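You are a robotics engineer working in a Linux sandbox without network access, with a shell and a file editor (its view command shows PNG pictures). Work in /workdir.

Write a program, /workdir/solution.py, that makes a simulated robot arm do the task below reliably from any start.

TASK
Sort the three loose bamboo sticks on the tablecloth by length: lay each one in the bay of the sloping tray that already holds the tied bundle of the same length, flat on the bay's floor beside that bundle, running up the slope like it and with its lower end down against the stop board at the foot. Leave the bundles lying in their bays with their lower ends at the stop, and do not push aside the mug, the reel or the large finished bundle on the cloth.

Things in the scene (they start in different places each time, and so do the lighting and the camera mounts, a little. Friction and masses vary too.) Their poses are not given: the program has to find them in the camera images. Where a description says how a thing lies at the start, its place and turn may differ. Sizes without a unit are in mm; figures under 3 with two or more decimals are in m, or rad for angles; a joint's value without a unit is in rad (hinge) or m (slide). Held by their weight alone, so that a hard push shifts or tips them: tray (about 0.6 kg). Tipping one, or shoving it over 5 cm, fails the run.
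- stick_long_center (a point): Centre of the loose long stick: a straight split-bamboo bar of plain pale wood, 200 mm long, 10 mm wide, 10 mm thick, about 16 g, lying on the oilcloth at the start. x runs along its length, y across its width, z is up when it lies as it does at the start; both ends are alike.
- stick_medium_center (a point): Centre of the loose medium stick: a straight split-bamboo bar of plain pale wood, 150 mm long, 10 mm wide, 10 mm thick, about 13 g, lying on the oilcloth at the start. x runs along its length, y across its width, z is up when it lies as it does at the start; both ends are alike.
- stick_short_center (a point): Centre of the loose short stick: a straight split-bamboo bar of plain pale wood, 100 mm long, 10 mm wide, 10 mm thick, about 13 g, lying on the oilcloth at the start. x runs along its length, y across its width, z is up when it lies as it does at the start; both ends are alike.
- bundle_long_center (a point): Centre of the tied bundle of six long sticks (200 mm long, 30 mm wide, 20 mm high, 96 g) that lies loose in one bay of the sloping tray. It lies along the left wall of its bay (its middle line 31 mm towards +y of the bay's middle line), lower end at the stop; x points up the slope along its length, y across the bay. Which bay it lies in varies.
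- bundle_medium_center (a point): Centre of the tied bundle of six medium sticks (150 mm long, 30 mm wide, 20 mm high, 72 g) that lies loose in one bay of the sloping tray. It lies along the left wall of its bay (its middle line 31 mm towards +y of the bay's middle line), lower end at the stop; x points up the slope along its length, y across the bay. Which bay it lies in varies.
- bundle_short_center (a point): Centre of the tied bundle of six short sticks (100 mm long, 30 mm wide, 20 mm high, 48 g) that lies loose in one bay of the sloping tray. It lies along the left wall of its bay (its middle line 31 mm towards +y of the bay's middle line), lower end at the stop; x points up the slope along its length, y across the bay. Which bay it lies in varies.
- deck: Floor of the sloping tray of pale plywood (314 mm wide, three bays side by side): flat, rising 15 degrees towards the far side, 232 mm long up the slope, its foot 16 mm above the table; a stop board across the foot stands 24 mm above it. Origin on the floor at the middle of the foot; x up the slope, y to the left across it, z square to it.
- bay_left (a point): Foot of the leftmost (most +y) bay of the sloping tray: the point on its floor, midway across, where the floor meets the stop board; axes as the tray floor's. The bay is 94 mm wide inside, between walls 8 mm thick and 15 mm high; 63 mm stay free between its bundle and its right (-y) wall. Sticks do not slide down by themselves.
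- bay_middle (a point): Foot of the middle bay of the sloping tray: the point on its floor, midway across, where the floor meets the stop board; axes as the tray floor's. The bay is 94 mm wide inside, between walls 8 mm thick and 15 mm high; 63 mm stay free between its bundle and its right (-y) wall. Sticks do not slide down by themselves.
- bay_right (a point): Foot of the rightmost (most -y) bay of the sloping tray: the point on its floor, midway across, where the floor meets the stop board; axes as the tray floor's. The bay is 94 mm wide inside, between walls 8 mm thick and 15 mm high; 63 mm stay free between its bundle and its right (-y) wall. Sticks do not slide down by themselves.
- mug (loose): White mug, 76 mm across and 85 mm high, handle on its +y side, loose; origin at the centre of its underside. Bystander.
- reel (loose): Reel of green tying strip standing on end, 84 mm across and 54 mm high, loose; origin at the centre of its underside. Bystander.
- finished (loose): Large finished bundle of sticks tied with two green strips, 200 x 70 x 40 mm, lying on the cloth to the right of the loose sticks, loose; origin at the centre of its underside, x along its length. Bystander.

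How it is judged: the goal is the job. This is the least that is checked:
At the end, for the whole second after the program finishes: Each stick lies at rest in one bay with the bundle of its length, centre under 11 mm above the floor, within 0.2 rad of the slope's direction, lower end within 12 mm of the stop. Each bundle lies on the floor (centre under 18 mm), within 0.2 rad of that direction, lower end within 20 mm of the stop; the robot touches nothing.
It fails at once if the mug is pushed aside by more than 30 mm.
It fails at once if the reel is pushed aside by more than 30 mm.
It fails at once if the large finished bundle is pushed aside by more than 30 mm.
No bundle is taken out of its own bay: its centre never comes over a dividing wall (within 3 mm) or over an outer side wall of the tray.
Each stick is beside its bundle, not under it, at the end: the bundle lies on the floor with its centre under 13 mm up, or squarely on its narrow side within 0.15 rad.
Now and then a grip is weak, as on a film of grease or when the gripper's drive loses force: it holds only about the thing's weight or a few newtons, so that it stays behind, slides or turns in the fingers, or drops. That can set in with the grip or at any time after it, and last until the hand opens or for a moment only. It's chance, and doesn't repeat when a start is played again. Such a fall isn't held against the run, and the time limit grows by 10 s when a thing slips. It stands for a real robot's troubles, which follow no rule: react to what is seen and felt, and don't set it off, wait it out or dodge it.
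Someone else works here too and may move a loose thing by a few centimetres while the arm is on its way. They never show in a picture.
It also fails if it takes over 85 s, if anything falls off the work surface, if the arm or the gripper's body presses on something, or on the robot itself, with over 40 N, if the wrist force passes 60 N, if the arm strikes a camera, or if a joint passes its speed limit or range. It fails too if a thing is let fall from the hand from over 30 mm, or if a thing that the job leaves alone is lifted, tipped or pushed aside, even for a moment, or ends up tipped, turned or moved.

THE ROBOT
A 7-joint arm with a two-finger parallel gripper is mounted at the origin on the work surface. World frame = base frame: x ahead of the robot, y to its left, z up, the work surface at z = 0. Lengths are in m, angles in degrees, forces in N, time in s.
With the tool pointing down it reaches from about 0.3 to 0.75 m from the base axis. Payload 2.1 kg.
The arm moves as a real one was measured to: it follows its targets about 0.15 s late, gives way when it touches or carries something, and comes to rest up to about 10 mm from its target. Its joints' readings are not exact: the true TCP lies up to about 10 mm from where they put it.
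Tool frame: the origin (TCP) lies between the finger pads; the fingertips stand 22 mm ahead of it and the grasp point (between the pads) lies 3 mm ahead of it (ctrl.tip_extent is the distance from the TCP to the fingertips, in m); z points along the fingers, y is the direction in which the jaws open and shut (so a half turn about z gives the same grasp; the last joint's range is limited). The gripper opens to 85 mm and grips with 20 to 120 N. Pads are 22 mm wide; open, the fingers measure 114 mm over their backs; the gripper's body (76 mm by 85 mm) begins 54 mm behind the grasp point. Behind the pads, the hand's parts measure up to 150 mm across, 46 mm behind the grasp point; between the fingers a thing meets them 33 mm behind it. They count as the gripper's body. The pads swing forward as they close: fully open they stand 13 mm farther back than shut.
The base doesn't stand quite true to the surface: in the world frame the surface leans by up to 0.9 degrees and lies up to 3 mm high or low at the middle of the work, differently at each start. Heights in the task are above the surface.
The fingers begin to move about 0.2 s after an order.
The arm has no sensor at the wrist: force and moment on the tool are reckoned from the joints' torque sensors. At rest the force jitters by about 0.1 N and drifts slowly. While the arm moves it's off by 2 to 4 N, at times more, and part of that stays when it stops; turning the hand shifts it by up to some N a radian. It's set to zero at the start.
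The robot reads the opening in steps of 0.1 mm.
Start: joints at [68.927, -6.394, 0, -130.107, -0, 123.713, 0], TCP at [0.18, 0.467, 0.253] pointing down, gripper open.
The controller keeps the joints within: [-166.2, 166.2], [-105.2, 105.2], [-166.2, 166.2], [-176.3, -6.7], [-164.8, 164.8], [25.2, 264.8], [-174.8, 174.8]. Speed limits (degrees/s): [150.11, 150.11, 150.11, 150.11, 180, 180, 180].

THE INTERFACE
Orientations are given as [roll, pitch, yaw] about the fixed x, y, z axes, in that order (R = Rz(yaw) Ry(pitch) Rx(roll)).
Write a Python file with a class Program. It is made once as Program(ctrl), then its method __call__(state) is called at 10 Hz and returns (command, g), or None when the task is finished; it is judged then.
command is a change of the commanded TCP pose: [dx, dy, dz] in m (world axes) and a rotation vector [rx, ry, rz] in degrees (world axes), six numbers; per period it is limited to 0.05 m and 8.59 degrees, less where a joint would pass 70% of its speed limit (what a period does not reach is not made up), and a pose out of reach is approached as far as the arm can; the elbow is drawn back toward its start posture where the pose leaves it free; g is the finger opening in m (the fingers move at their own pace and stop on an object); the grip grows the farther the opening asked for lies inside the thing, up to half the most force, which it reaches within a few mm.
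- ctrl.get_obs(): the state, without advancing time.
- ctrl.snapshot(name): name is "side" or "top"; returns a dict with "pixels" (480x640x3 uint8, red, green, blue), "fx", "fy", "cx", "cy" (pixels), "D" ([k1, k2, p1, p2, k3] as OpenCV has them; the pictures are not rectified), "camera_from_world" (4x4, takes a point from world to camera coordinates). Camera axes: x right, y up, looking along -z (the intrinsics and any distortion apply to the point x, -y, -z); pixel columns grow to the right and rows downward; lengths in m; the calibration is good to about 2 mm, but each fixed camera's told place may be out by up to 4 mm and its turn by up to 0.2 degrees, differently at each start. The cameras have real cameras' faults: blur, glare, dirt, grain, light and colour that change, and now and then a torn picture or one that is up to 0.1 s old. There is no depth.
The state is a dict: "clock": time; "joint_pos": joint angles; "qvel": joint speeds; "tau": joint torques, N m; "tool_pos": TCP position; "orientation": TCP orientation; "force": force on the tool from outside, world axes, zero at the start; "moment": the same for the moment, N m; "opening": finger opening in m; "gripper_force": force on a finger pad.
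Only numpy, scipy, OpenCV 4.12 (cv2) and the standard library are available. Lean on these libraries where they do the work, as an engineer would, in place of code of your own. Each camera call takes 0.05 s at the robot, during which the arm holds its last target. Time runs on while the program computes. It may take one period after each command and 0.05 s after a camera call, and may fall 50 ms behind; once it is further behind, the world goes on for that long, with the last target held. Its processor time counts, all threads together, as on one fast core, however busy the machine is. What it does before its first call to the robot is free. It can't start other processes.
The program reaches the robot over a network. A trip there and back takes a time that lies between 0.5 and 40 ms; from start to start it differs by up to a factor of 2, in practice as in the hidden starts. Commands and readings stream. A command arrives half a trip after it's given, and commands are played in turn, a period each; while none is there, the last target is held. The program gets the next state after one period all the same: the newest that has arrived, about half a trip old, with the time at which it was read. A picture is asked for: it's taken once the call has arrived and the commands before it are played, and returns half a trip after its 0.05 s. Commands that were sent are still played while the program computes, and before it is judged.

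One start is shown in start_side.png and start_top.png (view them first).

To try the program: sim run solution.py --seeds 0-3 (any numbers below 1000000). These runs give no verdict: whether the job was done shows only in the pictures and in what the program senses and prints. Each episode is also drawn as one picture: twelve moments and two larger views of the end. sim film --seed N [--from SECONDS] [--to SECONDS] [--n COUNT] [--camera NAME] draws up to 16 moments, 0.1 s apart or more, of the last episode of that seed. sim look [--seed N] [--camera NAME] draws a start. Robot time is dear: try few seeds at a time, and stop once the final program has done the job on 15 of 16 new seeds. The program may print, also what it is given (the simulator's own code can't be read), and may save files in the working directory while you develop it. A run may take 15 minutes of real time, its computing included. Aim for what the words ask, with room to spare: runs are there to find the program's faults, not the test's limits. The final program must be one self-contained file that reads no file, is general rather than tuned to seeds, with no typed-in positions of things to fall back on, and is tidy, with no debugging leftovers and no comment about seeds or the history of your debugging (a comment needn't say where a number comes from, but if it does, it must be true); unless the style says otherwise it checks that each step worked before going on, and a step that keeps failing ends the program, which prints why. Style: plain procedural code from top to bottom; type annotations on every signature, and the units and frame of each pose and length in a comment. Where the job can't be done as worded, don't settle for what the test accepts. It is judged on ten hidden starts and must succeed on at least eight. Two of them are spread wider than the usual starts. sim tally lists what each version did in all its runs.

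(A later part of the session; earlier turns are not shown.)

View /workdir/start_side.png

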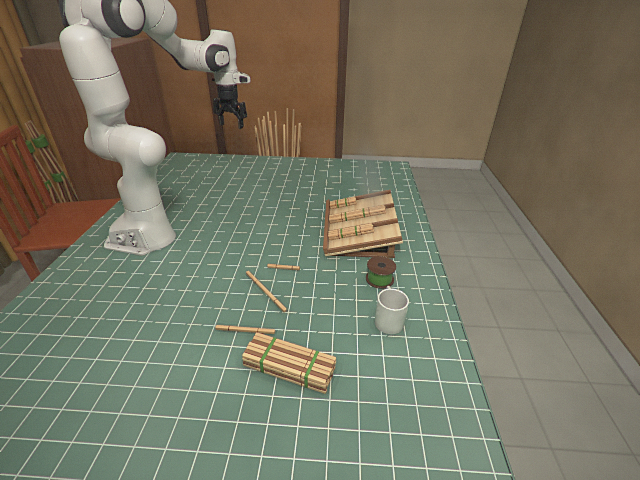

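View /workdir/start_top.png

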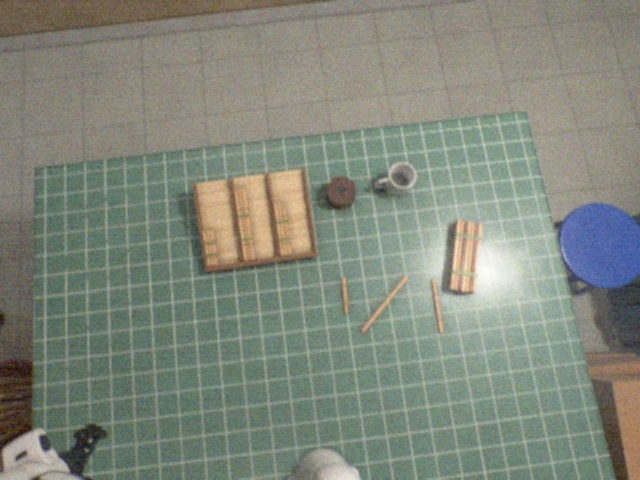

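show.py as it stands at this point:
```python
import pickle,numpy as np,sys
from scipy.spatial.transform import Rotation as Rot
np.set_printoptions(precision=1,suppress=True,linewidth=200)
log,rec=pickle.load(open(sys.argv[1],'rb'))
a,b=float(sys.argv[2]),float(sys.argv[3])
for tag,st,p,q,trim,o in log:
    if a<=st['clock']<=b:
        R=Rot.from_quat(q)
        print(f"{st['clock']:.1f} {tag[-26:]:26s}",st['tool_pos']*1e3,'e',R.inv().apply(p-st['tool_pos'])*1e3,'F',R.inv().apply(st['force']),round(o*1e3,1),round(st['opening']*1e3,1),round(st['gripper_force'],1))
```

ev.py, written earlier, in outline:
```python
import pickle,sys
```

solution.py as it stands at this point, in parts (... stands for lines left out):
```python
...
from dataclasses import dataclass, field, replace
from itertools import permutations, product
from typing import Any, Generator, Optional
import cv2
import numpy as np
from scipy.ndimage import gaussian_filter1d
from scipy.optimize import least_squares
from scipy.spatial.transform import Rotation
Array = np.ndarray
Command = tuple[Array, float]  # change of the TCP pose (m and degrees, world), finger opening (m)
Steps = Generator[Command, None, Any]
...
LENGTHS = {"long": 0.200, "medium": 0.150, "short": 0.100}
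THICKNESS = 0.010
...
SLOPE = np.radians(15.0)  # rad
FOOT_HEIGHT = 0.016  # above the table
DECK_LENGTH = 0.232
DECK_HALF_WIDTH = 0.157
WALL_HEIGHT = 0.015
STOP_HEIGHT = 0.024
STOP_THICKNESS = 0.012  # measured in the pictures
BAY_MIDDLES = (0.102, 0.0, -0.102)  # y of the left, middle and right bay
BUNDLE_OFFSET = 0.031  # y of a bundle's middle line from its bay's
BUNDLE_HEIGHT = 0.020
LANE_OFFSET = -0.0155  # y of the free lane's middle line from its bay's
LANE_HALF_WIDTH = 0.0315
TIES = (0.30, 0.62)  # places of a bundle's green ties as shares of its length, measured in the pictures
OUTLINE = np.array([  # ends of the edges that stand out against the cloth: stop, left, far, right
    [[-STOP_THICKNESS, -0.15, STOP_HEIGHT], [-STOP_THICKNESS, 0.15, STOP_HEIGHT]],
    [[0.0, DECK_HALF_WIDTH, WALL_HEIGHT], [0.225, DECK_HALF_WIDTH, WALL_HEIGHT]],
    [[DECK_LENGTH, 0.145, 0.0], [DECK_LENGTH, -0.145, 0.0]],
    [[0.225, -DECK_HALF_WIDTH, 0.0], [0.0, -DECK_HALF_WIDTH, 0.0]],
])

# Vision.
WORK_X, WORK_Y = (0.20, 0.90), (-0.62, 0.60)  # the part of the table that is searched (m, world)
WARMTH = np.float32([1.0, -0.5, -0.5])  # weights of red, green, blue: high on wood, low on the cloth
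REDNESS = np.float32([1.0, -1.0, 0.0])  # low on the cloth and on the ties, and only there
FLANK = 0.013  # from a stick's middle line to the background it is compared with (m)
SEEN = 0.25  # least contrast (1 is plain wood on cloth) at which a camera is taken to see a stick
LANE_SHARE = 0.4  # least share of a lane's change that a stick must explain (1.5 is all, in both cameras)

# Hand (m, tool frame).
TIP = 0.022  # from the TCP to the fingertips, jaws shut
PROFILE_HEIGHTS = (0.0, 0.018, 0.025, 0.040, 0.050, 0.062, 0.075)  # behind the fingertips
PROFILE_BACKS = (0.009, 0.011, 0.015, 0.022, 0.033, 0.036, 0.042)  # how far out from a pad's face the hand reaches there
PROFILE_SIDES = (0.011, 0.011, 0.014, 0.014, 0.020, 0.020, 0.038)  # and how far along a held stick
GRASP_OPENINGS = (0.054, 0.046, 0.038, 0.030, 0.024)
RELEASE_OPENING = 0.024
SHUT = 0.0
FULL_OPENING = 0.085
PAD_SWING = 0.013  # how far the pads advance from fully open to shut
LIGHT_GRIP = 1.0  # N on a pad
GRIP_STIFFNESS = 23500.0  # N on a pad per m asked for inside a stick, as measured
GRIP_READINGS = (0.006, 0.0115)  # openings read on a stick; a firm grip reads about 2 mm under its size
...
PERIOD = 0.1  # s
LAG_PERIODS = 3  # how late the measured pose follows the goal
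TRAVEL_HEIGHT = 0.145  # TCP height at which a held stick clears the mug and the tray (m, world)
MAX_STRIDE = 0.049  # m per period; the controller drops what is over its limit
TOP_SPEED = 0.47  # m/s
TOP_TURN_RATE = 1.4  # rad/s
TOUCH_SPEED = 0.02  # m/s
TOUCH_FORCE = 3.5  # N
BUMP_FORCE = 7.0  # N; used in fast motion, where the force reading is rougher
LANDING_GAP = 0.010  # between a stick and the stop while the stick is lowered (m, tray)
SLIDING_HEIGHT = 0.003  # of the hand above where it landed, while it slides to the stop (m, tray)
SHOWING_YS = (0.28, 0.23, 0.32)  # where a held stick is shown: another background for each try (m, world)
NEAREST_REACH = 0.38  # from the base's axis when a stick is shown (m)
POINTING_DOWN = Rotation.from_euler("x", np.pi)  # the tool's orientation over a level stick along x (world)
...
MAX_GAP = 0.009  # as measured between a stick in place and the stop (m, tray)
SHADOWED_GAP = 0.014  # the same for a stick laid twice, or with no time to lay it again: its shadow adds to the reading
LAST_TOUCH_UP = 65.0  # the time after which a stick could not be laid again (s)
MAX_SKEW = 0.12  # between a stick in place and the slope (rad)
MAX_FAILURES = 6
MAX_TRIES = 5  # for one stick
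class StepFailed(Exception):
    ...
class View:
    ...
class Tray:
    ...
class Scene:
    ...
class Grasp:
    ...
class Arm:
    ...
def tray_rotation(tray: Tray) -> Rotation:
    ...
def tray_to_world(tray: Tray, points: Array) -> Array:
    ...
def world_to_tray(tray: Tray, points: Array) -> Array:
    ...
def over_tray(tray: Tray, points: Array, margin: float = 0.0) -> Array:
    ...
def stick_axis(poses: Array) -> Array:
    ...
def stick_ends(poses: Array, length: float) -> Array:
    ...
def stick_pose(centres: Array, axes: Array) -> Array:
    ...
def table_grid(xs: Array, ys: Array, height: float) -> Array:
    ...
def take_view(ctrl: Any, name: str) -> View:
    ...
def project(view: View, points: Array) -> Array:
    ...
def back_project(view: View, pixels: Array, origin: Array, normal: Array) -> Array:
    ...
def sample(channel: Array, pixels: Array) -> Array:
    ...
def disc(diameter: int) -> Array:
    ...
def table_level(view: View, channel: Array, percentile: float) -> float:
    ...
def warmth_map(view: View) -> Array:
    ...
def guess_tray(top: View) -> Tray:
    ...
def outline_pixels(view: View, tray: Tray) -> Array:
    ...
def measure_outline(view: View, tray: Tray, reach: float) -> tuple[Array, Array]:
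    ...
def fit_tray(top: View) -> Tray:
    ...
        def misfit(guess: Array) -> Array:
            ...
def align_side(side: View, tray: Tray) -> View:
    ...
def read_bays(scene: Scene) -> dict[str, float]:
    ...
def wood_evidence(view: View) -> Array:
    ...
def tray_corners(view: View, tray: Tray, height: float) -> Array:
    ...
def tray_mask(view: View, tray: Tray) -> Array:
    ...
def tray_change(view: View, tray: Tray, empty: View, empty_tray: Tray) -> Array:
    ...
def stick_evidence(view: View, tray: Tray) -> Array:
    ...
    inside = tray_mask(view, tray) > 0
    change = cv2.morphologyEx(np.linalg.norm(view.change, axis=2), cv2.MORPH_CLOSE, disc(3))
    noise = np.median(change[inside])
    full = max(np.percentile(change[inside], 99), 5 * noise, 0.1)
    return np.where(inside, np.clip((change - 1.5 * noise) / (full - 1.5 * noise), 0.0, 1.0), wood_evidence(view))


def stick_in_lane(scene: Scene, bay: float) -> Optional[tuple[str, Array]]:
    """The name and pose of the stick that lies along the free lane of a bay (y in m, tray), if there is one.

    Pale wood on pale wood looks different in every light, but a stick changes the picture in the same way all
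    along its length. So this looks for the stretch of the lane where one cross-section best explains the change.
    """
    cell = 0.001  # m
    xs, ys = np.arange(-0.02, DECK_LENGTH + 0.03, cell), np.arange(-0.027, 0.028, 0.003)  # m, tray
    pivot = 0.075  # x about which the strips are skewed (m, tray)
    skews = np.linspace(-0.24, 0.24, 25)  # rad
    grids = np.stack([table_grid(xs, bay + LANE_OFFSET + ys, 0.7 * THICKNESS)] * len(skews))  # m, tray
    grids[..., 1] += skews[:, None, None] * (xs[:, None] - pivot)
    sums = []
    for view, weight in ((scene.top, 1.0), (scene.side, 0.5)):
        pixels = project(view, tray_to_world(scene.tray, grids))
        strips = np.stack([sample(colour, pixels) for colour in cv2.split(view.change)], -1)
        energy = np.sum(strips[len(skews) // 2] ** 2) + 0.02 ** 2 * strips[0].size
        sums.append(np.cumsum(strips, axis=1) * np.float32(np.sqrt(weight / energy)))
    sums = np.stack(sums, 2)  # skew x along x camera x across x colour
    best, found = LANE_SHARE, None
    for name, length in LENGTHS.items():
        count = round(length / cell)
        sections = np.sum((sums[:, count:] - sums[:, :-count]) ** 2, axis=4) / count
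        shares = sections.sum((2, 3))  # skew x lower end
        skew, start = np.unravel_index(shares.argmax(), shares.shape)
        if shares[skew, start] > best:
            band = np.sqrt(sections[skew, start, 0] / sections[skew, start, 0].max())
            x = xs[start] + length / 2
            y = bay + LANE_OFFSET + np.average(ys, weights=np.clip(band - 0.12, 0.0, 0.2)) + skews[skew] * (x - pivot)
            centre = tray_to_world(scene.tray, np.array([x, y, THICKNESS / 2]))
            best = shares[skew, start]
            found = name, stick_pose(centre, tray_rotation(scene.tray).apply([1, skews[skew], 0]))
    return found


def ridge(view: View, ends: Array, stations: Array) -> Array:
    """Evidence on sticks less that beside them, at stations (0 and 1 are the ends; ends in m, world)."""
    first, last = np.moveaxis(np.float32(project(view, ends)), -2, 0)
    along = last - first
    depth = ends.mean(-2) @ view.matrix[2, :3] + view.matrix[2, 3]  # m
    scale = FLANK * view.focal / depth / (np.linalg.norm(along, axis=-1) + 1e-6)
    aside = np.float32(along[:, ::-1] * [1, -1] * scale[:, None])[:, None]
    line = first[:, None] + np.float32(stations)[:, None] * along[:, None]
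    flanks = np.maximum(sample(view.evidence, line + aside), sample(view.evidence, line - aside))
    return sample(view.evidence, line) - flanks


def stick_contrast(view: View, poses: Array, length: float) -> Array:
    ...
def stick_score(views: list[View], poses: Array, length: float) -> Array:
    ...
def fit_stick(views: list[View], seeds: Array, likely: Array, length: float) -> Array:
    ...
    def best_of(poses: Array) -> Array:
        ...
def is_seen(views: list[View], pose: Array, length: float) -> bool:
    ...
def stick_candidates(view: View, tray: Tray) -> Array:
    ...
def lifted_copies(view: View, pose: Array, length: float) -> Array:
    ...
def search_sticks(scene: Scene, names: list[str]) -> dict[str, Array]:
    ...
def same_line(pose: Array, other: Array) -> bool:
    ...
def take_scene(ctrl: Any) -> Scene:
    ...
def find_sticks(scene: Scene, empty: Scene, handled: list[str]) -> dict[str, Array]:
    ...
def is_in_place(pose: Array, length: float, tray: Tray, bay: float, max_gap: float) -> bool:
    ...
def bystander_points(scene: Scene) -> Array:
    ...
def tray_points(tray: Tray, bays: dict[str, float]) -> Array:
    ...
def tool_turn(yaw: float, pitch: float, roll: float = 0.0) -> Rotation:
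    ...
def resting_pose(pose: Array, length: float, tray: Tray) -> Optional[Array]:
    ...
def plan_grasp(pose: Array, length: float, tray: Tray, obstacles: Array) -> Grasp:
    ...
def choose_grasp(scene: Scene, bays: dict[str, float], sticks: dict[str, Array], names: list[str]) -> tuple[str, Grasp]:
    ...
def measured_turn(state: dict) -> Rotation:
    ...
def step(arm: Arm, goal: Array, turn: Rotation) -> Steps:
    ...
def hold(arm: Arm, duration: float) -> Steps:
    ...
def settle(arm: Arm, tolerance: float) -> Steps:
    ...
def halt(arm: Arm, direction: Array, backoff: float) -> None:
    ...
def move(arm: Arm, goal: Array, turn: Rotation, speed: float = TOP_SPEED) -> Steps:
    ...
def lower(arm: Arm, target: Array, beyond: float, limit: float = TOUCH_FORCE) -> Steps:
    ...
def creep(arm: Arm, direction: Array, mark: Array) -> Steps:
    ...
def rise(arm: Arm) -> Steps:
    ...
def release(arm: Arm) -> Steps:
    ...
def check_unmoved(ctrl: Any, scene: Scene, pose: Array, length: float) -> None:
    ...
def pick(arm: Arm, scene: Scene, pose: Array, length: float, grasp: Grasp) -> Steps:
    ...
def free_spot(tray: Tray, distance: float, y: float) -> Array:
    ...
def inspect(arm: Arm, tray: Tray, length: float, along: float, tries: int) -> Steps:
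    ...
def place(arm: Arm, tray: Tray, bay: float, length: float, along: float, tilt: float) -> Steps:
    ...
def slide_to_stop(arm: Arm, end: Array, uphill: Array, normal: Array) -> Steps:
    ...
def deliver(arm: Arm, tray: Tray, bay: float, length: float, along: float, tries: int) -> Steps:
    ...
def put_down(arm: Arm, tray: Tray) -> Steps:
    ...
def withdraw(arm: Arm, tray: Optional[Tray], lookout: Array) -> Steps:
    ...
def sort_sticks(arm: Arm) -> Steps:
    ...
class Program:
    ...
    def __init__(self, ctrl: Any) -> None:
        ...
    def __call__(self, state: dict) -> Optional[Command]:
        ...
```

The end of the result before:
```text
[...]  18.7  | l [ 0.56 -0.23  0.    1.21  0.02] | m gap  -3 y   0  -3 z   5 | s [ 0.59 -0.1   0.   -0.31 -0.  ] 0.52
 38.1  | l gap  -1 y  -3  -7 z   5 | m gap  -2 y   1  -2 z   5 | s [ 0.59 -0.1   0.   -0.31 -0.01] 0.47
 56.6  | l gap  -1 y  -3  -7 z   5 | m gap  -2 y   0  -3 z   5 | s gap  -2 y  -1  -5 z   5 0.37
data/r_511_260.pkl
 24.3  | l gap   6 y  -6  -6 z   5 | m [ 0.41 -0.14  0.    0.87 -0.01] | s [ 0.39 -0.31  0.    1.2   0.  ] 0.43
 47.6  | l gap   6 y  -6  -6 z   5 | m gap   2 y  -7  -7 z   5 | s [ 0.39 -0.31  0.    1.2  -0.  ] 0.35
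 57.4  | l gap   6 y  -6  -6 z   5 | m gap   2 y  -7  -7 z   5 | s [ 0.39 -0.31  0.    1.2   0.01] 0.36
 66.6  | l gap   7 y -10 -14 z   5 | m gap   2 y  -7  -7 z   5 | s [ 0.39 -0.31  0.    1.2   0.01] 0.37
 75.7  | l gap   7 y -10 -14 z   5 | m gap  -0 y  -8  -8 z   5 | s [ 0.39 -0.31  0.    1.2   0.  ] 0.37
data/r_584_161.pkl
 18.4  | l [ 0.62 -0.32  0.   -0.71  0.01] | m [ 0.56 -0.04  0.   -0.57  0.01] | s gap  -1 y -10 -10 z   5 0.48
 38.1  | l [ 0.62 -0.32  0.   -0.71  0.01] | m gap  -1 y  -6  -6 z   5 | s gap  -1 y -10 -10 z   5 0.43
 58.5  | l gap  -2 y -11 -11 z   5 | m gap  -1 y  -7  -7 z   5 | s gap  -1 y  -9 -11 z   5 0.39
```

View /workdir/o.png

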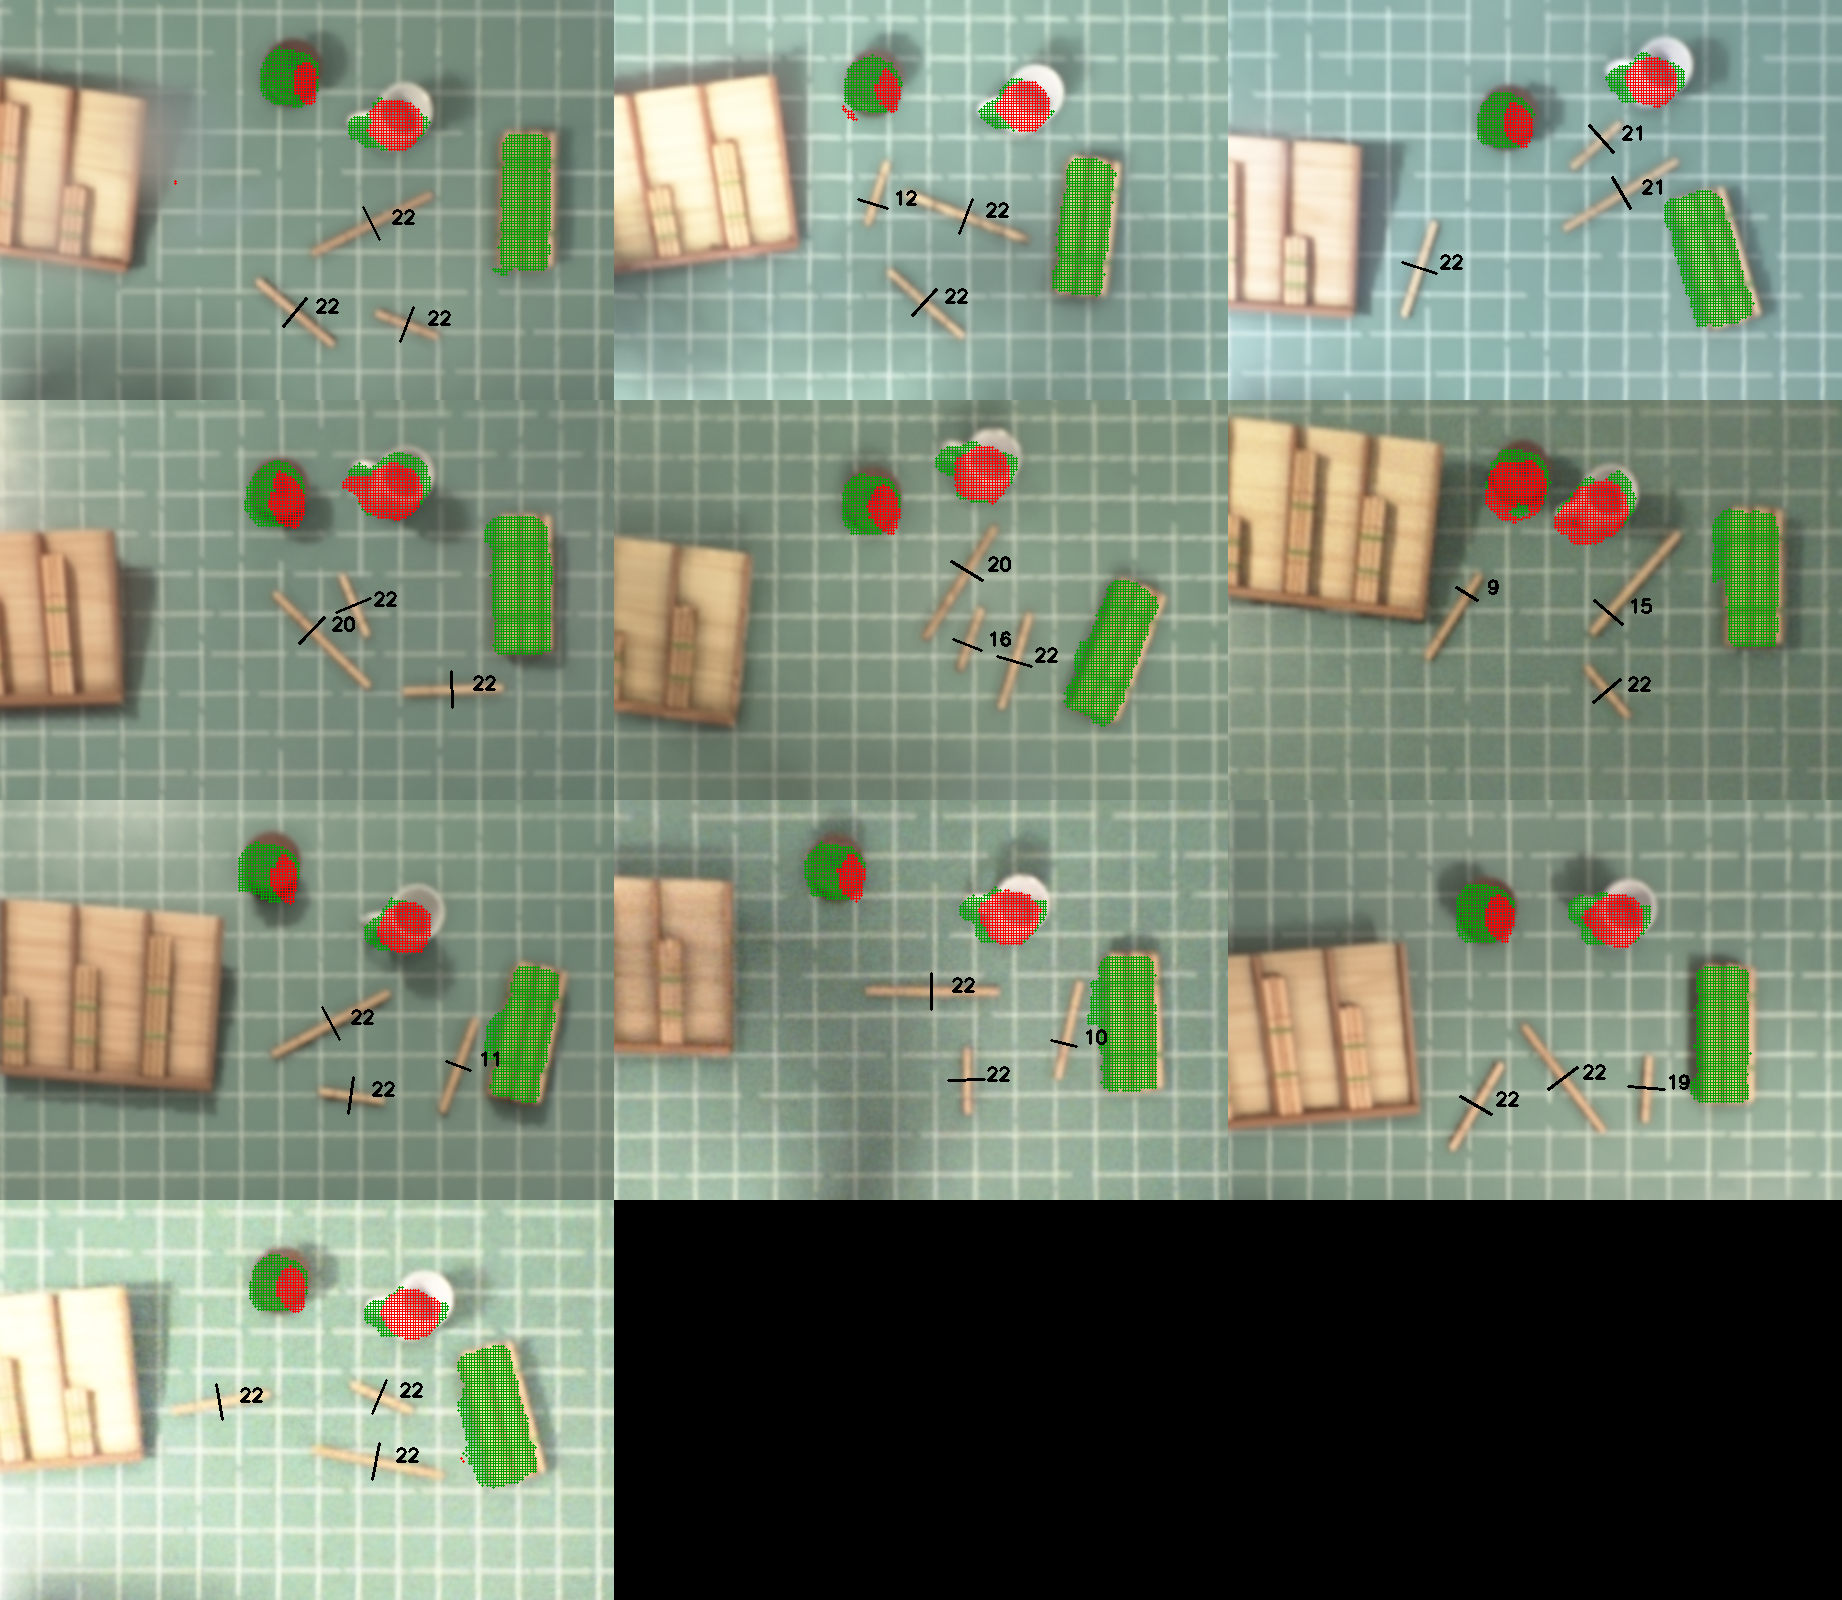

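```bash
cd /workdir; mkdir -p data/old; mv data/r_* data/old; cat solution.py part_dev.py > dev.py; sim run dev.py --seeds 4-7
```

```text
seed 4: ran (57.52 s, 1.68 s of it while the program computed)
  peaks (forces smoothed over 0.04 s; joint_speed as a share of its limit): {'wrist_N': 13.28, 'joint_speed': 0.36}
  printed:
    0.0 grasp medium [ 0.488 -0.3   -0.   ] 0.054 -0.0 0.022
    5.4 touch early by 10.5
    9.9 inspect tray [430.1 269.6  -7.5] along -6.3 tilt -2.3 eye [-0.1 -0.8 -5.9]
    14.0 touch early by 0.8
    18.8  in tray 0.15 [[3.0, -3.0], [153.0, -3.0]] True
    18.8 grasp long [ 0.624 -0.229  0.   ] 0.054 -0.02 0.0196
    24.6 touch early by 8.9
    29.2 inspect tray [430.1 269.5  -7.5] along -9.5 tilt -1.3 eye [-0.1 -0.8 -5.4]
    33.4 touch early by 1.4
    38.2  in tray 0.2 [[3.0, -3.0], [203.0, -7.0]] True
    38.2  in tray 0.15 [[3.0, -4.0], [153.0, -4.0]] True
    38.2 grasp short [ 0.522 -0.233  0.   ] 0.054 -0.0 0.022
    43.3 touch early by 9.3
    47.6 inspect tray [430.6 269.7  -7.7] along -7.9 tilt -1.8 eye [-0.2 -1.  -5.9]
    51.2 touch early by 1.4
    55.7  in tray 0.2 [[3.0, -3.0], [203.0, -7.0]] True
    55.7  in tray 0.1 [[1.0, -2.0], [101.0, -10.0]] True
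    55.7  in tray 0.15 [[3.0, -3.0], [153.0, -3.0]] True
    Done: all three sticks are seen in their bays.
    tray shift [0. 0. 0.]
    /workdir/data/r_430_269.pkl
seed 5: ran (57.89 s, 2.27 s of it while the program computed)
  peaks (forces smoothed over 0.04 s; joint_speed as a share of its limit): {'wrist_N': 12.54, 'joint_speed': 0.39}
  printed:
    0.0 grasp medium [ 0.478  0.013 -0.   ] 0.054 -0.0 0.022
    5.5 touch early by 4.0
    9.2 inspect tray [433.7 266.3  -4. ] along -7.0 tilt -1.5 eye [ 0.   0.2 -1. ]
    12.5 touch early by 8.2
    17.1  in tray 0.15 [[-2.0, -7.0], [148.0, -10.0]] True
    17.1 grasp long [ 0.59 -0.29 -0.  ] 0.054 -0.0 0.0213
    23.4 touch early by 1.5
    28.1 inspect tray [433.4 266.2  -3.9] along -2.5 tilt -1.5 eye [ 0.   0.5 -1. ]
    31.6 touch early by 6.6
    36.5  in tray 0.15 [[-2.0, -7.0], [148.0, -10.0]] True
    36.5  in tray 0.2 [[-3.0, -6.0], [197.0, -10.0]] True
    36.5 grasp short [ 0.671 -0.261 -0.   ] 0.054 -0.01 0.0208
    42.5 touch early by 2.5
    47.1 inspect tray [434.  266.5  -4. ] along -3.4 tilt -1.7 eye [-0.  -0.2 -0.5]
    50.9 touch early by 5.0
    56.0  in tray 0.15 [[-2.0, -7.0], [148.0, -10.0]] True
    56.0  in tray 0.2 [[-2.0, -6.0], [198.0, -10.0]] True
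    56.0  in tray 0.1 [[0.0, -6.0], [100.0, -8.0]] True
    Done: all three sticks are seen in their bays.
    tray shift [-0.  -0.1  0.1]
    /workdir/data/r_433_266.pkl
seed 6: ran (57.67 s, 2.04 s of it while the program computed)
  peaks (forces smoothed over 0.04 s; joint_speed as a share of its limit): {'wrist_N': 15.23, 'joint_speed': 0.46}
  printed:
    0.0 grasp long [ 0.593 -0.177  0.   ] 0.054 -0.0 0.022
    5.6 touch early by 7.5
    9.8 inspect tray [519.1 278.3  -2.1] along -7.5 tilt -0.2 eye [-0.1 -1.3 -6.2]
    13.6 touch early by 1.6
    18.5  in tray 0.2 [[5.0, 1.0], [205.0, -7.0]] True
    18.5 grasp short [ 0.461 -0.229  0.   ] 0.054 -0.0 0.022
    24.0 touch early by 7.6
    28.1 inspect tray [519.4 278.6  -2.3] along -11.6 tilt -3.3 eye [-0.  -0.4 -6.2]
    31.5 touch early by 3.2
    36.4  in tray 0.1 [[1.0, -5.0], [101.0, -7.0]] True
    36.4  in tray 0.2 [[3.0, -1.0], [203.0, -5.0]] True
    36.4 grasp medium [ 0.515 -0.375  0.   ] 0.038 0.02 0.0096
    42.1 touch early by 8.4
    46.7 inspect tray [519.  278.4  -2. ] along -7.9 tilt -1.8 eye [-0.1 -1.8 -6.2]
    50.6 touch early by 0.9
    55.7  in tray 0.1 [[1.0, -3.0], [101.0, -7.0]] True
    55.7  in tray 0.2 [[5.0, -1.0], [205.0, -5.0]] True
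    55.7  in tray 0.15 [[7.0, 1.0], [157.0, -2.0]] True
    Done: all three sticks are seen in their bays.
    tray shift [ 0.2 -0.1  0.1]
    /workdir/data/r_519_278.pkl
seed 7: ran (60.59 s, 1.99 s of it while the program computed)
  peaks (forces smoothed over 0.04 s; joint_speed as a share of its limit): {'wrist_N': 15.1, 'joint_speed': 0.54}
  printed:
    0.0 grasp short [ 0.436 -0.228  0.   ] 0.054 -0.0 0.022
    5.5 touch early by 2.5
    10.4 inspect tray [472.6 137.4  -4.5] along -8.9 tilt -0.1 eye [ 0.  -0.6 -8.4]
    13.9 touch early by -0.6
    18.9  in tray 0.1 [[0.0, -8.0], [100.0, -6.0]] True
    18.9 grasp long [ 0.545 -0.196  0.   ] 0.054 -0.0 0.022
    25.0 touch early by -0.5
    29.2 inspect tray [473.2 137.8  -4.7] along -8.4 tilt -0.6 eye [-0.1 -0.5 -8.9]
    33.9 touch early by -3.1
    39.2  in tray 0.1 [[-1.0, -8.0], [99.0, -6.0]] True
    39.2  in tray 0.2 [[-0.0, -2.0], [200.0, -2.0]] True
    39.2 grasp medium [ 0.481 -0.387  0.   ] 0.038 -0.0 0.0118
    45.2 touch early by 1.4
    49.8 inspect tray [473.6 137.6  -4.6] along -4.5 tilt -0.9 eye [-0.1 -0.9 -9.4]
    53.7 touch early by -2.7
    58.7  in tray 0.1 [[-1.0, -7.0], [99.0, -5.0]] True
    58.7  in tray 0.15 [[-2.0, -4.0], [148.0, -4.0]] True
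    58.7  in tray 0.2 [[0.0, -2.0], [200.0, -2.0]] True
    Done: all three sticks are seen in their bays.
    tray shift [ 1.3  0.5 -0.1]
    /workdir/data/r_472_137.pkl
seed 4 drawn, picture: /workdir/pics/film_21_4.png
seed 5 drawn, picture: /workdir/pics/film_21_5.png
seed 6 drawn, picture: /workdir/pics/film_21_6.png
seed 7 drawn, picture: /workdir/pics/film_21_7.png
4 run
```

```bash
cd /workdir; python3 show.py data/r_433_266.pkl 11.5 15.5; python3 show.py data/r_519_278.pkl 49.9 53.4; cat > fin.py <<'E'
from ev import *
ims=[]
for fn in sys.argv[1:]:
    S=scenes(fn);sc=S[-1][2];r=[]
    grid=table_grid(np.arange(.245,-.025,-.0008),np.arange(.17,-.17,-.0008),.01)
    a=cv2.remap(sc.top.image,np.float32(project(sc.top,tray_to_world(sc.tray,grid))),None,cv2.INTER_CUBIC)
    u,w=project(sc.side,tray_to_world(sc.tray,np.array([.11,0,0]))).astype(int)
    b=cv2.resize(sc.side.image[w-40:w+40,u-56:u+56],(473,a.shape[0]),interpolation=cv2.INTER_CUBIC)
    im=np.hstack([a,b]).clip(0,255).astype(np.uint8)[...,::-1].copy();cv2.putText(im,fn[-11:-4],(5,15),0,.5,(255,0,0),2);ims.append(im)
if len(ims)%2: ims.append(ims[0]*0)
cv2.imwrite('o.png',np.vstack([np.hstack(ims[i:i+2]) for i in range(0,len(ims),2)]))
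E
python3 fin.py data/r_*.pkl
```

View /workdir/o.png

```text
11.5 deliver/place/lower        [516.8 346.3 118.7] e [-4.7 -0.8 28.3] F [ 2.7  1.4 -0.2] 0.0 7.9 61.2
11.6 deliver/place/lower        [517.4 346.1 108.8] e [-3.8 -0.9 24.5] F [ 2.9  0.6 -1.6] 0.0 7.9 61.2
11.7 deliver/place/lower        [517.8 345.9  96.1] e [-1.6 -1.1 16.5] F [ 1.5  1.8 -0.8] 0.0 7.9 61.2
11.8 deliver/place/lower        [518.3 345.9  85.8] e [ 0.3 -1.   9.4] F [ 0.7  1.2 -0.2] 0.0 7.9 61.2
11.9 deliver/place/lower        [519.2 346.3  80.1] e [ 0.6 -0.6  5.7] F [2.  1.2 0.8] 0.0 7.9 61.2
12.0 deliver/place/lower        [520.4 347.   78. ] e [-0.4  0.2  5.3] F [ 2.8  0.7 -0.7] 0.0 7.9 61.2
12.1 deliver/place/lower        [521.2 347.3  77. ] e [-1.3  0.6  6.1] F [3.  2.  0.6] 0.0 7.9 61.2
12.2 deliver/place/lower        [521.7 347.3  75.8] e [-1.8  0.6  6.7] F [3.2 0.3 0.1] 0.0 7.9 61.2
12.3 deliver/place/lower        [521.9 347.   74. ] e [-2.   0.4  6.9] F [ 0.7  1.8 -0.1] 0.0 7.9 61.2
12.4 deliver/place/lower        [522.1 346.8  71.8] e [-2.   0.1  6.7] F [ 2.2  1.6 -0.2] 0.0 7.9 61.2
12.5 r/place/slide_to_stop/hold [522.4 346.7  70.1] e [-0.7  0.  -0.1] F [ 0.6  3.4 -9.4] 9.8 7.9 66.3
12.6 r/place/slide_to_stop/hold [522.4 346.9  70.3] e [-0.7  0.2 -0. ] F [ 1.2  2.3 -3.8] 9.8 7.9 61.8
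12.7 /place/slide_to_stop/creep [522.9 347.7  71. ] e [-1.4  1.1 -1.4] F [ 1.   1.9 -1.6] 9.8 7.9 61.3
12.8 r/place/slide_to_stop/hold [524.1 348.4  72.2] e [-2.8  1.9 -0.1] F [ 0.4  1.1 -1.6] 9.8 9.8 5.4
12.9 /place/slide_to_stop/creep [524.8 348.1  72.6] e [-5.5  1.6 -1.3] F [ 1.1  0.9 -0.7] 10.0 9.8 5.3
13.0 /place/slide_to_stop/creep [525.2 347.6  72.6] e [-7.9  1.1 -1.5] F [ 1.2  1.1 -0.2] 10.0 9.8 5.3
13.1 /place/slide_to_stop/creep [524.9 347.2  72.2] e [-9.6  0.7 -1.9] F [1.1 1.6 0.4] 10.0 9.8 5.4
13.2 /place/slide_to_stop/creep [523.4 347.1  71.2] e [-9.8  0.5 -2.4] F [2.7 1.8 0.5] 10.0 9.9 0.4
13.3 /place/slide_to_stop/creep [521.3 347.2  69.8] e [-9.4  0.5 -3.2] F [4.7 2.1 0. ] 10.0 9.9 1.4
13.4 /place/slide_to_stop/creep [521.  347.4  69.7] e [-11.1   0.6  -3.3] F [ 4.4  3.5 -1.2] 10.0 9.9 2.5
13.5 /place/slide_to_stop/creep [521.  347.4  69.6] e [-13.1   0.6  -3.4] F [ 4.5  3.7 -1.9] 10.0 9.9 3.1
13.6 /place/slide_to_stop/creep [520.8 347.4  69.6] e [-14.9   0.6  -3.5] F [ 5.8  4.  -1.8] 10.0 9.9 3.0
13.7 /place/slide_to_stop/creep [520.4 347.6  69.5] e [-16.4   0.8  -3.5] F [ 5.2  3.7 -1. ] 10.0 9.9 2.5
13.8 /place/slide_to_stop/creep [518.5 348.3  69. ] e [-16.5   1.4  -3.5] F [ 6.1  2.  -0.2] 10.0 9.9 2.0
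13.9 /place/slide_to_stop/creep [515.7 349.3  68.2] e [-15.5   2.2  -3.5] F [ 5.   2.1 -1.6] 10.0 9.9 1.5
14.0 /place/slide_to_stop/creep [512.6 349.9  67.4] e [-14.2   2.5  -3.4] F [ 4.8  1.4 -1.9] 10.0 9.9 1.0
14.1 /place/slide_to_stop/creep [509.5 349.9  66.6] e [-13.1   2.4  -3.4] F [ 3.1  1.  -0.6] 10.0 9.9 0.6
14.2 deliver/place/release/hold [506.9 349.5  66. ] e [ 0.1  1.8 -2.9] F [4.9 0.5 0.2] 24.0 9.9 0.9
14.3 deliver/place/release/hold [506.1 349.   66.5] e [ 0.7  1.3 -2.2] F [4.  0.4 1.9] 24.0 9.9 1.0
14.4 deliver/place/release/hold [506.4 348.2  67.5] e [ 0.   0.5 -1.4] F [2.  1.  1.3] 24.0 9.9 0.4
14.5 deliver/place/release/hold [507.5 347.5  68.6] e [-1.4 -0.2 -0.6] F [1.6 0.8 0.3] 24.0 22.9 0.0
14.6 withdraw/rise              [508.  347.3  69.3] e [-2.  -0.4 -3.1] F [1.2 0.2 1. ] 24.0 24.0 0.0
14.7 withdraw/rise              [507.7 347.4  69.4] e [-1.8 -0.3 -7.9] F [0.8 1.2 0.9] 24.0 24.0 0.0
14.8 withdraw/rise              [507.1 348.1  70.1] e [ -1.3   0.4 -14.1] F [ 1.1  1.4 -0.4] 24.0 24.0 0.0
14.9 withdraw/rise              [506.5 349.6  73. ] e [ -1.5   1.8 -20.1] F [1.8 2.1 0.1] 24.0 24.0 0.0
15.0 withdraw/rise/move         [505.8 351.5  78.7] e [ -2.3   3.7 -16.7] F [1.4 1.  0.5] 24.0 24.0 0.0
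15.1 withdraw/rise/move         [504.7 353.2  86.5] e [ -3.4   5.3 -15.8] F [0.4 2.3 0.5] 24.0 24.0 0.0
15.2 withdraw/rise/move         [502.5 352.8  93.5] e [ -3.3   4.7 -20. ] F [0.4 1.5 0.3] 24.0 24.0 0.0
15.3 withdraw/rise/move         [499.9 351.3  98.5] e [ -2.3   3.1 -28.4] F [2.2 0.9 2.1] 24.0 24.0 0.0
15.4 withdraw/rise/move         [497.5 350.4 105.1] e [ -2.    2.  -32.9] F [2.2 1.3 2.4] 24.0 24.0 0.0
49.9 deliver/place/lower        [580.7 160.9  75.6] e [-3.4  0.5  3.7] F [-0.2  1.7 -0.6] 0.0 7.9 60.9
50.0 deliver/place/lower        [580.9 160.3  74.2] e [-3.7 -0.1  4.3] F [ 0.3  2.4 -1.4] 0.0 7.9 60.9
50.1 deliver/place/lower        [580.9 160.   72.6] e [-3.6 -0.4  4.6] F [ 0.8  1.2 -1. ] 0.0 7.9 60.9
50.2 deliver/place/lower        [580.7 160.1  70.5] e [-3.2 -0.3  4.7] F [ 1.2  2.3 -0.4] 0.0 7.9 60.9
50.3 deliver/place/lower        [580.3 160.4  68.3] e [-2.7 -0.   4.6] F [1.9 1.6 0.1] 0.0 7.9 60.9
50.4 deliver/place/lower        [580.  160.7  66.1] e [-2.2  0.3  4.6] F [ 2.6  1.5 -0.2] 0.0 7.9 60.9
50.5 deliver/place/lower        [579.7 160.8  64.1] e [-1.8  0.4  4.6] F [ 2.4  1.4 -0.8] 0.0 7.9 60.9
50.6 r/place/slide_to_stop/hold [579.9 160.9  63.2] e [-0.8  0.4 -0.2] F [ 1.9  3.2 -5.5] 9.8 7.9 61.5
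50.7 r/place/slide_to_stop/hold [579.9 160.9  63.2] e [-0.9  0.4 -0.1] F [ 2.2  3.1 -5.3] 9.8 7.9 61.5
50.8 /place/slide_to_stop/creep [580.  161.   63.4] e [-0.9  0.6 -2. ] F [ 1.9  2.3 -4.4] 9.8 7.9 61.4
50.9 /place/slide_to_stop/creep [580.4 161.3  63.7] e [-1.3  0.9 -3.8] F [ 2.4  3.  -0.6] 9.8 9.8 5.5
51.0 /place/slide_to_stop/creep [580.6 161.3  63.9] e [-1.4  0.9 -5.7] F [2.1 2.9 0.1] 9.8 9.8 5.5
51.1 /place/slide_to_stop/creep [580.7 161.4  64.1] e [-1.6  0.9 -7.6] F [1.7 2.4 0.3] 9.8 9.8 5.4
51.2 /place/slide_to_stop/creep [581.1 161.5  64.9] e [-2.1  1.1 -8.9] F [1.4 2.5 1.7] 9.8 9.8 5.4
51.3 r/place/slide_to_stop/hold [581.8 161.9  66.6] e [-3.5  1.5 -0.1] F [-0.4  2.5  0.7] 9.8 9.8 5.4
51.4 /place/slide_to_stop/creep [582.6 162.3  68.8] e [-6.9  1.9  1.5] F [ 1.4  1.9 -0.9] 10.0 9.8 5.4
51.5 /place/slide_to_stop/creep [582.3 162.   68.8] e [-8.6  1.7  1.5] F [ 0.9  2.3 -1. ] 10.0 9.8 5.4
51.6 /place/slide_to_stop/creep [580.  161.   66.9] e [-7.9  0.6  0.3] F [0.6 1.1 0.1] 10.0 9.8 5.4
51.7 /place/slide_to_stop/creep [577.7 160.3  65.1] e [-7.2 -0.2 -0.8] F [ 1.3  2.4 -1.2] 10.0 10.0 0.9
51.8 /place/slide_to_stop/creep [575.8 160.   63.7] e [-7.  -0.5 -1.7] F [ 0.8  1.7 -0.2] 10.0 10.0 0.9
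51.9 /place/slide_to_stop/creep [574.2 160.2  62.6] e [-7.1 -0.5 -2.3] F [ 0.7  2.2 -0.7] 10.0 10.0 0.9
52.0 /place/slide_to_stop/creep [572.8 160.6  61.6] e [-7.4 -0.2 -2.9] F [ 1.5  1.8 -0.4] 10.0 10.0 0.8
52.1 /place/slide_to_stop/creep [571.3 160.9  60.8] e [-7.8  0.1 -3.4] F [ 2.3  2.  -0.6] 10.0 10.0 0.4
52.2 /place/slide_to_stop/creep [569.7 161.1  60.5] e [-8.1  0.3 -3.2] F [3.  3.2 1.1] 10.0 10.0 0.2
52.3 /place/slide_to_stop/creep [567.7 161.1  60.6] e [-8.2  0.2 -2.6] F [2.6 2.5 0.1] 10.0 10.0 0.2
52.4 deliver/place/release/hold [565.5 161.1  60.9] e [ 0.   0.1 -1.5] F [1.7 3.5 0.1] 24.0 10.0 0.2
52.5 deliver/place/release/hold [563.6 161.   61.4] e [ 1.8  0.  -0.5] F [2.5 3.2 0.2] 24.0 10.0 0.2
52.6 deliver/place/release/hold [563.8 161.   62.7] e [ 1.2 -0.   0.7] F [ 1.9  2.5 -0.1] 24.0 10.0 0.2
52.7 deliver/place/release/hold [564.6 160.6  64.1] e [-0.  -0.4  1.8] F [ 1.   1.6 -0.6] 24.0 22.9 0.0
52.8 withdraw/rise              [564.9 160.4  64.6] e [-0.5 -0.6 -0.8] F [0.2 1.5 0.6] 24.0 24.0 0.0
52.9 withdraw/rise              [565.  160.3  64.6] e [-0.5 -0.7 -5.8] F [-0.1  1.3  0.4] 24.0 24.0 0.0
53.0 withdraw/rise              [565.1 160.5  65.1] e [ -0.8  -0.5 -12.4] F [-0.1  1.1  1. ] 24.0 24.0 0.0
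53.1 withdraw/rise              [566.1 161.5  67.8] e [ -2.5   0.6 -19.1] F [0.2 1.6 1.7] 24.0 24.0 0.0
53.2 withdraw/rise/move         [567.8 163.2  73.5] e [ -5.6   2.4 -16.6] F [2.9 3.5 0.1] 24.0 24.0 0.0
53.3 withdraw/rise/move         [568.  164.7  81.2] e [ -8.    3.8 -17.1] F [ 1.6  2.9 -0.6] 24.0 24.0 0.0
```

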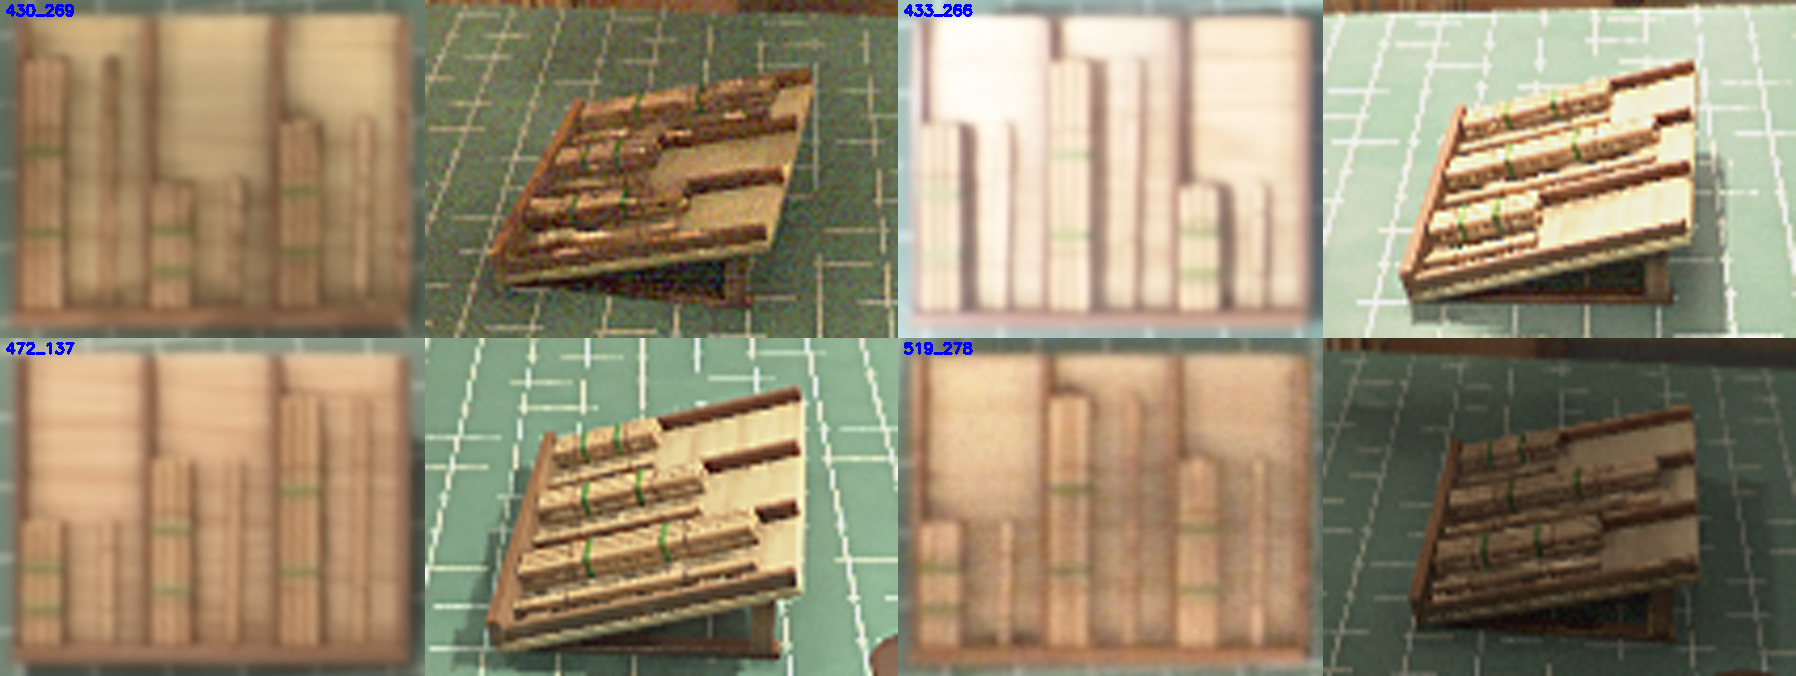

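```bash
cd /workdir; cat > t6.py <<'E'
import ev,glob,numpy as np,re
src=open('solution.py').read()
body=src[src.index('def stick_in_lane('):src.index('def ridge(')]
var={'base':body,
 'hp1':body.replace("        energy =","        strips = strips - gaussian_filter1d(strips, 1.2 if view is scene.top else 3, axis=2)\n        energy =").replace('0.02 ** 2','0.005 ** 2'),
 'hp2':body.replace("        energy =","        strips = strips - gaussian_filter1d(strips, 2.0 if view is scene.top else 4, axis=2)\n        energy =").replace('0.02 ** 2','0.01 ** 2'),
 'top':body.replace('(scene.side, 0.5)','(scene.side, 0.001)').replace('(scene.top, 1.0)','(scene.top, 1.5)'),
 'side':body.replace('(scene.side, 0.5)','(scene.side, 1.5)').replace('(scene.top, 1.0)','(scene.top, .001)')}
F={}
for k,b in var.items():
    exec(b.replace('    return found','    return found,best').replace('LANE_SHARE','0.'),ev.__dict__);F[k]=ev.stick_in_lane
for fn in sorted(glob.glob('data/r_*.pkl'))+sorted(glob.glob('data/old/r_*.pkl')):
    S=ev.scenes(fn);e=S[0][2];bays=ev.read_bays(e);print(fn)
    L=[s[2] for s in S[1:] if not s[1]]
    for sc in (L[0],L[-1]):
        for v,w in ((sc.top,e.top),(sc.side,e.side)): v.change=ev.tray_change(v,sc.tray,w,e.tray)
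        o=''
        for k,f in F.items():
            o+=f' | {k} '
            for n in ev.LENGTHS:
                (m,p),b=f(sc,bays[n]); o+='%3.0f%s(%.1f)'%(ev.world_to_tray(sc.tray,ev.stick_ends(p,ev.LENGTHS[m]))[0,0]*1e3,' ' if m==n else '!',b) if b>.4 else '   -(%.1f)'%b
        print(o)
E
python3 t6.py
```

```text
data/r_430_269.pkl
 | base    -(0.1)  3 (1.0)   -(0.2) | hp1    -(0.1)  1 (0.9)   -(0.0) | hp2    -(0.1)  1 (0.8)   -(0.0) | top    -(0.0)  4 (1.1)   -(0.0) | side    -(0.2)-15 (0.9) -6 (0.4)
 | base   3 (1.2)  3 (1.0)  1 (1.0) | hp1   4 (0.9)  1 (0.9)  1 (0.7) | hp2   4 (0.9)  1 (0.8)  2 (0.6) | top   3 (1.3)  4 (1.1)  2 (1.1) | side  49!(1.2) -7 (0.8) -1 (0.9)
data/r_433_266.pkl
 | base    -(0.2) -2 (1.2)   -(0.0) | hp1    -(0.1) -6 (1.1)   -(0.0) | hp2    -(0.1) -6 (1.1)   -(0.0) | top    -(0.1) -4 (1.2)   -(0.0) | side    -(0.3)  0 (1.3)   -(0.1)
 | base  -2 (1.3) -2 (1.2)  0 (1.2) | hp1  -4 (1.2) -6 (1.1) -3 (1.2) | hp2  -4 (1.2) -6 (1.1) -3 (1.1) | top  -4 (1.3) -4 (1.2) -3 (1.2) | side   0 (1.3)  0 (1.1)  2 (1.3)
data/r_472_137.pkl
 | base    -(0.0)   -(0.1)  0 (1.2) | hp1    -(0.1)   -(0.1) -2 (1.1) | hp2    -(0.0)   -(0.0) -2 (1.1) | top    -(0.0)   -(0.0)  0 (1.2) | side    -(0.1)   -(0.2) -1 (1.3)
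 | base   0 (1.3) -2 (1.3) -1 (1.2) | hp1  -2 (1.2) -2 (1.2) -2 (1.1) | hp2  -2 (1.1) -2 (1.1) -2 (1.0) | top   1 (1.3) -2 (1.3)  0 (1.1) | side  -2 (1.4) -3 (1.4) -2 (1.3)
data/r_519_278.pkl
 | base   5 (1.0)   -(0.2)   -(0.1) | hp1  -3 (0.7)   -(0.2)   -(0.1) | hp2  -2 (0.7)   -(0.1)   -(0.1) | top   6 (1.1)   -(0.1)   -(0.1) | side   5 (1.0) 33!(0.6)   -(0.1)
 | base   5 (1.0)  7 (0.8)  1 (0.9) | hp1  -2 (0.8) -3 (0.9) -2 (0.9) | hp2  -2 (0.8) -3 (0.8) -2 (0.9) | top   6 (1.1)  7 (0.7) -2 (0.9) | side   4 (1.0)  8 (1.0)  4 (0.9)
data/old/r_430_269.pkl
 | base    -(0.2) 15 (0.8)   -(0.2) | hp1 105!(0.4) 12 (0.8)   -(0.2) | hp2    -(0.3) 12 (0.8)   -(0.2) | top    -(0.2) 14 (0.8)   -(0.2) | side    -(0.3) 16 (0.8)   -(0.3)
 | base    -(0.3) 14 (0.8)  6 (0.8) | hp1    -(0.4) 12 (0.7)  3 (0.6) | hp2    -(0.3) 12 (0.7)  3 (0.6) | top    -(0.3) 14 (0.8)  7 (0.8) | side    -(0.3) 14 (0.7)  5 (0.8)
data/old/r_438_270.pkl
 | base    -(0.0)   -(0.0)   -(0.0) | hp1    -(0.0)   -(0.0)   -(0.0) | hp2    -(0.0)   -(0.0)   -(0.0) | top    -(0.0)   -(0.0)   -(0.0) | side    -(0.0)   -(0.0)   -(0.0)
 | base  -1 (1.3) -1 (1.3)  0 (1.1) | hp1  -1 (1.3) -1 (1.3)  0 (1.1) | hp2  -1 (1.3) -1 (1.3)  0 (1.0) | top   0 (1.3) -1 (1.3)  1 (1.2) | side  -2 (1.4)  0 (1.3) -2 (0.9)
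data/old/r_503_179.pkl
 | base    -(0.1) -3 (1.1)   -(0.1) | hp1    -(0.1) -3 (0.9)   -(0.1) | hp2    -(0.1) -3 (0.9)   -(0.1) | top    -(0.1) -3 (1.0)   -(0.0) | side    -(0.3) -2 (1.4)   -(0.1)
 | base  -1 (0.9) -2 (1.1) -2 (1.1) | hp1  -4 (0.9) -3 (0.9) -2 (0.8) | hp2  -3 (0.8) -2 (0.8) -1 (0.8) | top  -1 (0.9) -2 (1.0) -3 (1.1) | side  97!(1.0) -2 (1.4) -1 (1.3)
data/old/r_511_260.pkl
 | base   6 (1.3)   -(0.1)   -(0.0) | hp1   4 (1.1)   -(0.1)   -(0.1) | hp2   5 (1.1)   -(0.0)   -(0.0) | top   6 (1.3)   -(0.0)   -(0.0) | side   5 (1.3)   -(0.3)   -(0.1)
 | base   7 (1.2) -0 (1.2)   -(0.2) | hp1   6 (1.0) -1 (1.1)   -(0.1) | hp2   6 (1.0) -1 (1.1)   -(0.1) | top   7 (1.2) -2 (1.3)   -(0.1) | side   7 (1.2)  5 (1.1)  3 (0.4)
data/old/r_584_161.pkl
 | base    -(0.0)   -(0.1) -1 (1.3) | hp1    -(0.0)   -(0.1) -2 (1.2) | hp2    -(0.0)   -(0.1) -1 (1.2) | top    -(0.0)   -(0.0) -1 (1.3) | side    -(0.1)   -(0.1)  0 (1.3)
 | base  -2 (1.4) -1 (1.4) -1 (1.3) | hp1  -3 (1.3) -2 (1.3) -2 (1.2) | hp2  -3 (1.3) -2 (1.3) -2 (1.2) | top  -3 (1.4) -2 (1.4) -1 (1.3) | side  -1 (1.4)  0 (1.4) -1 (1.3)
```

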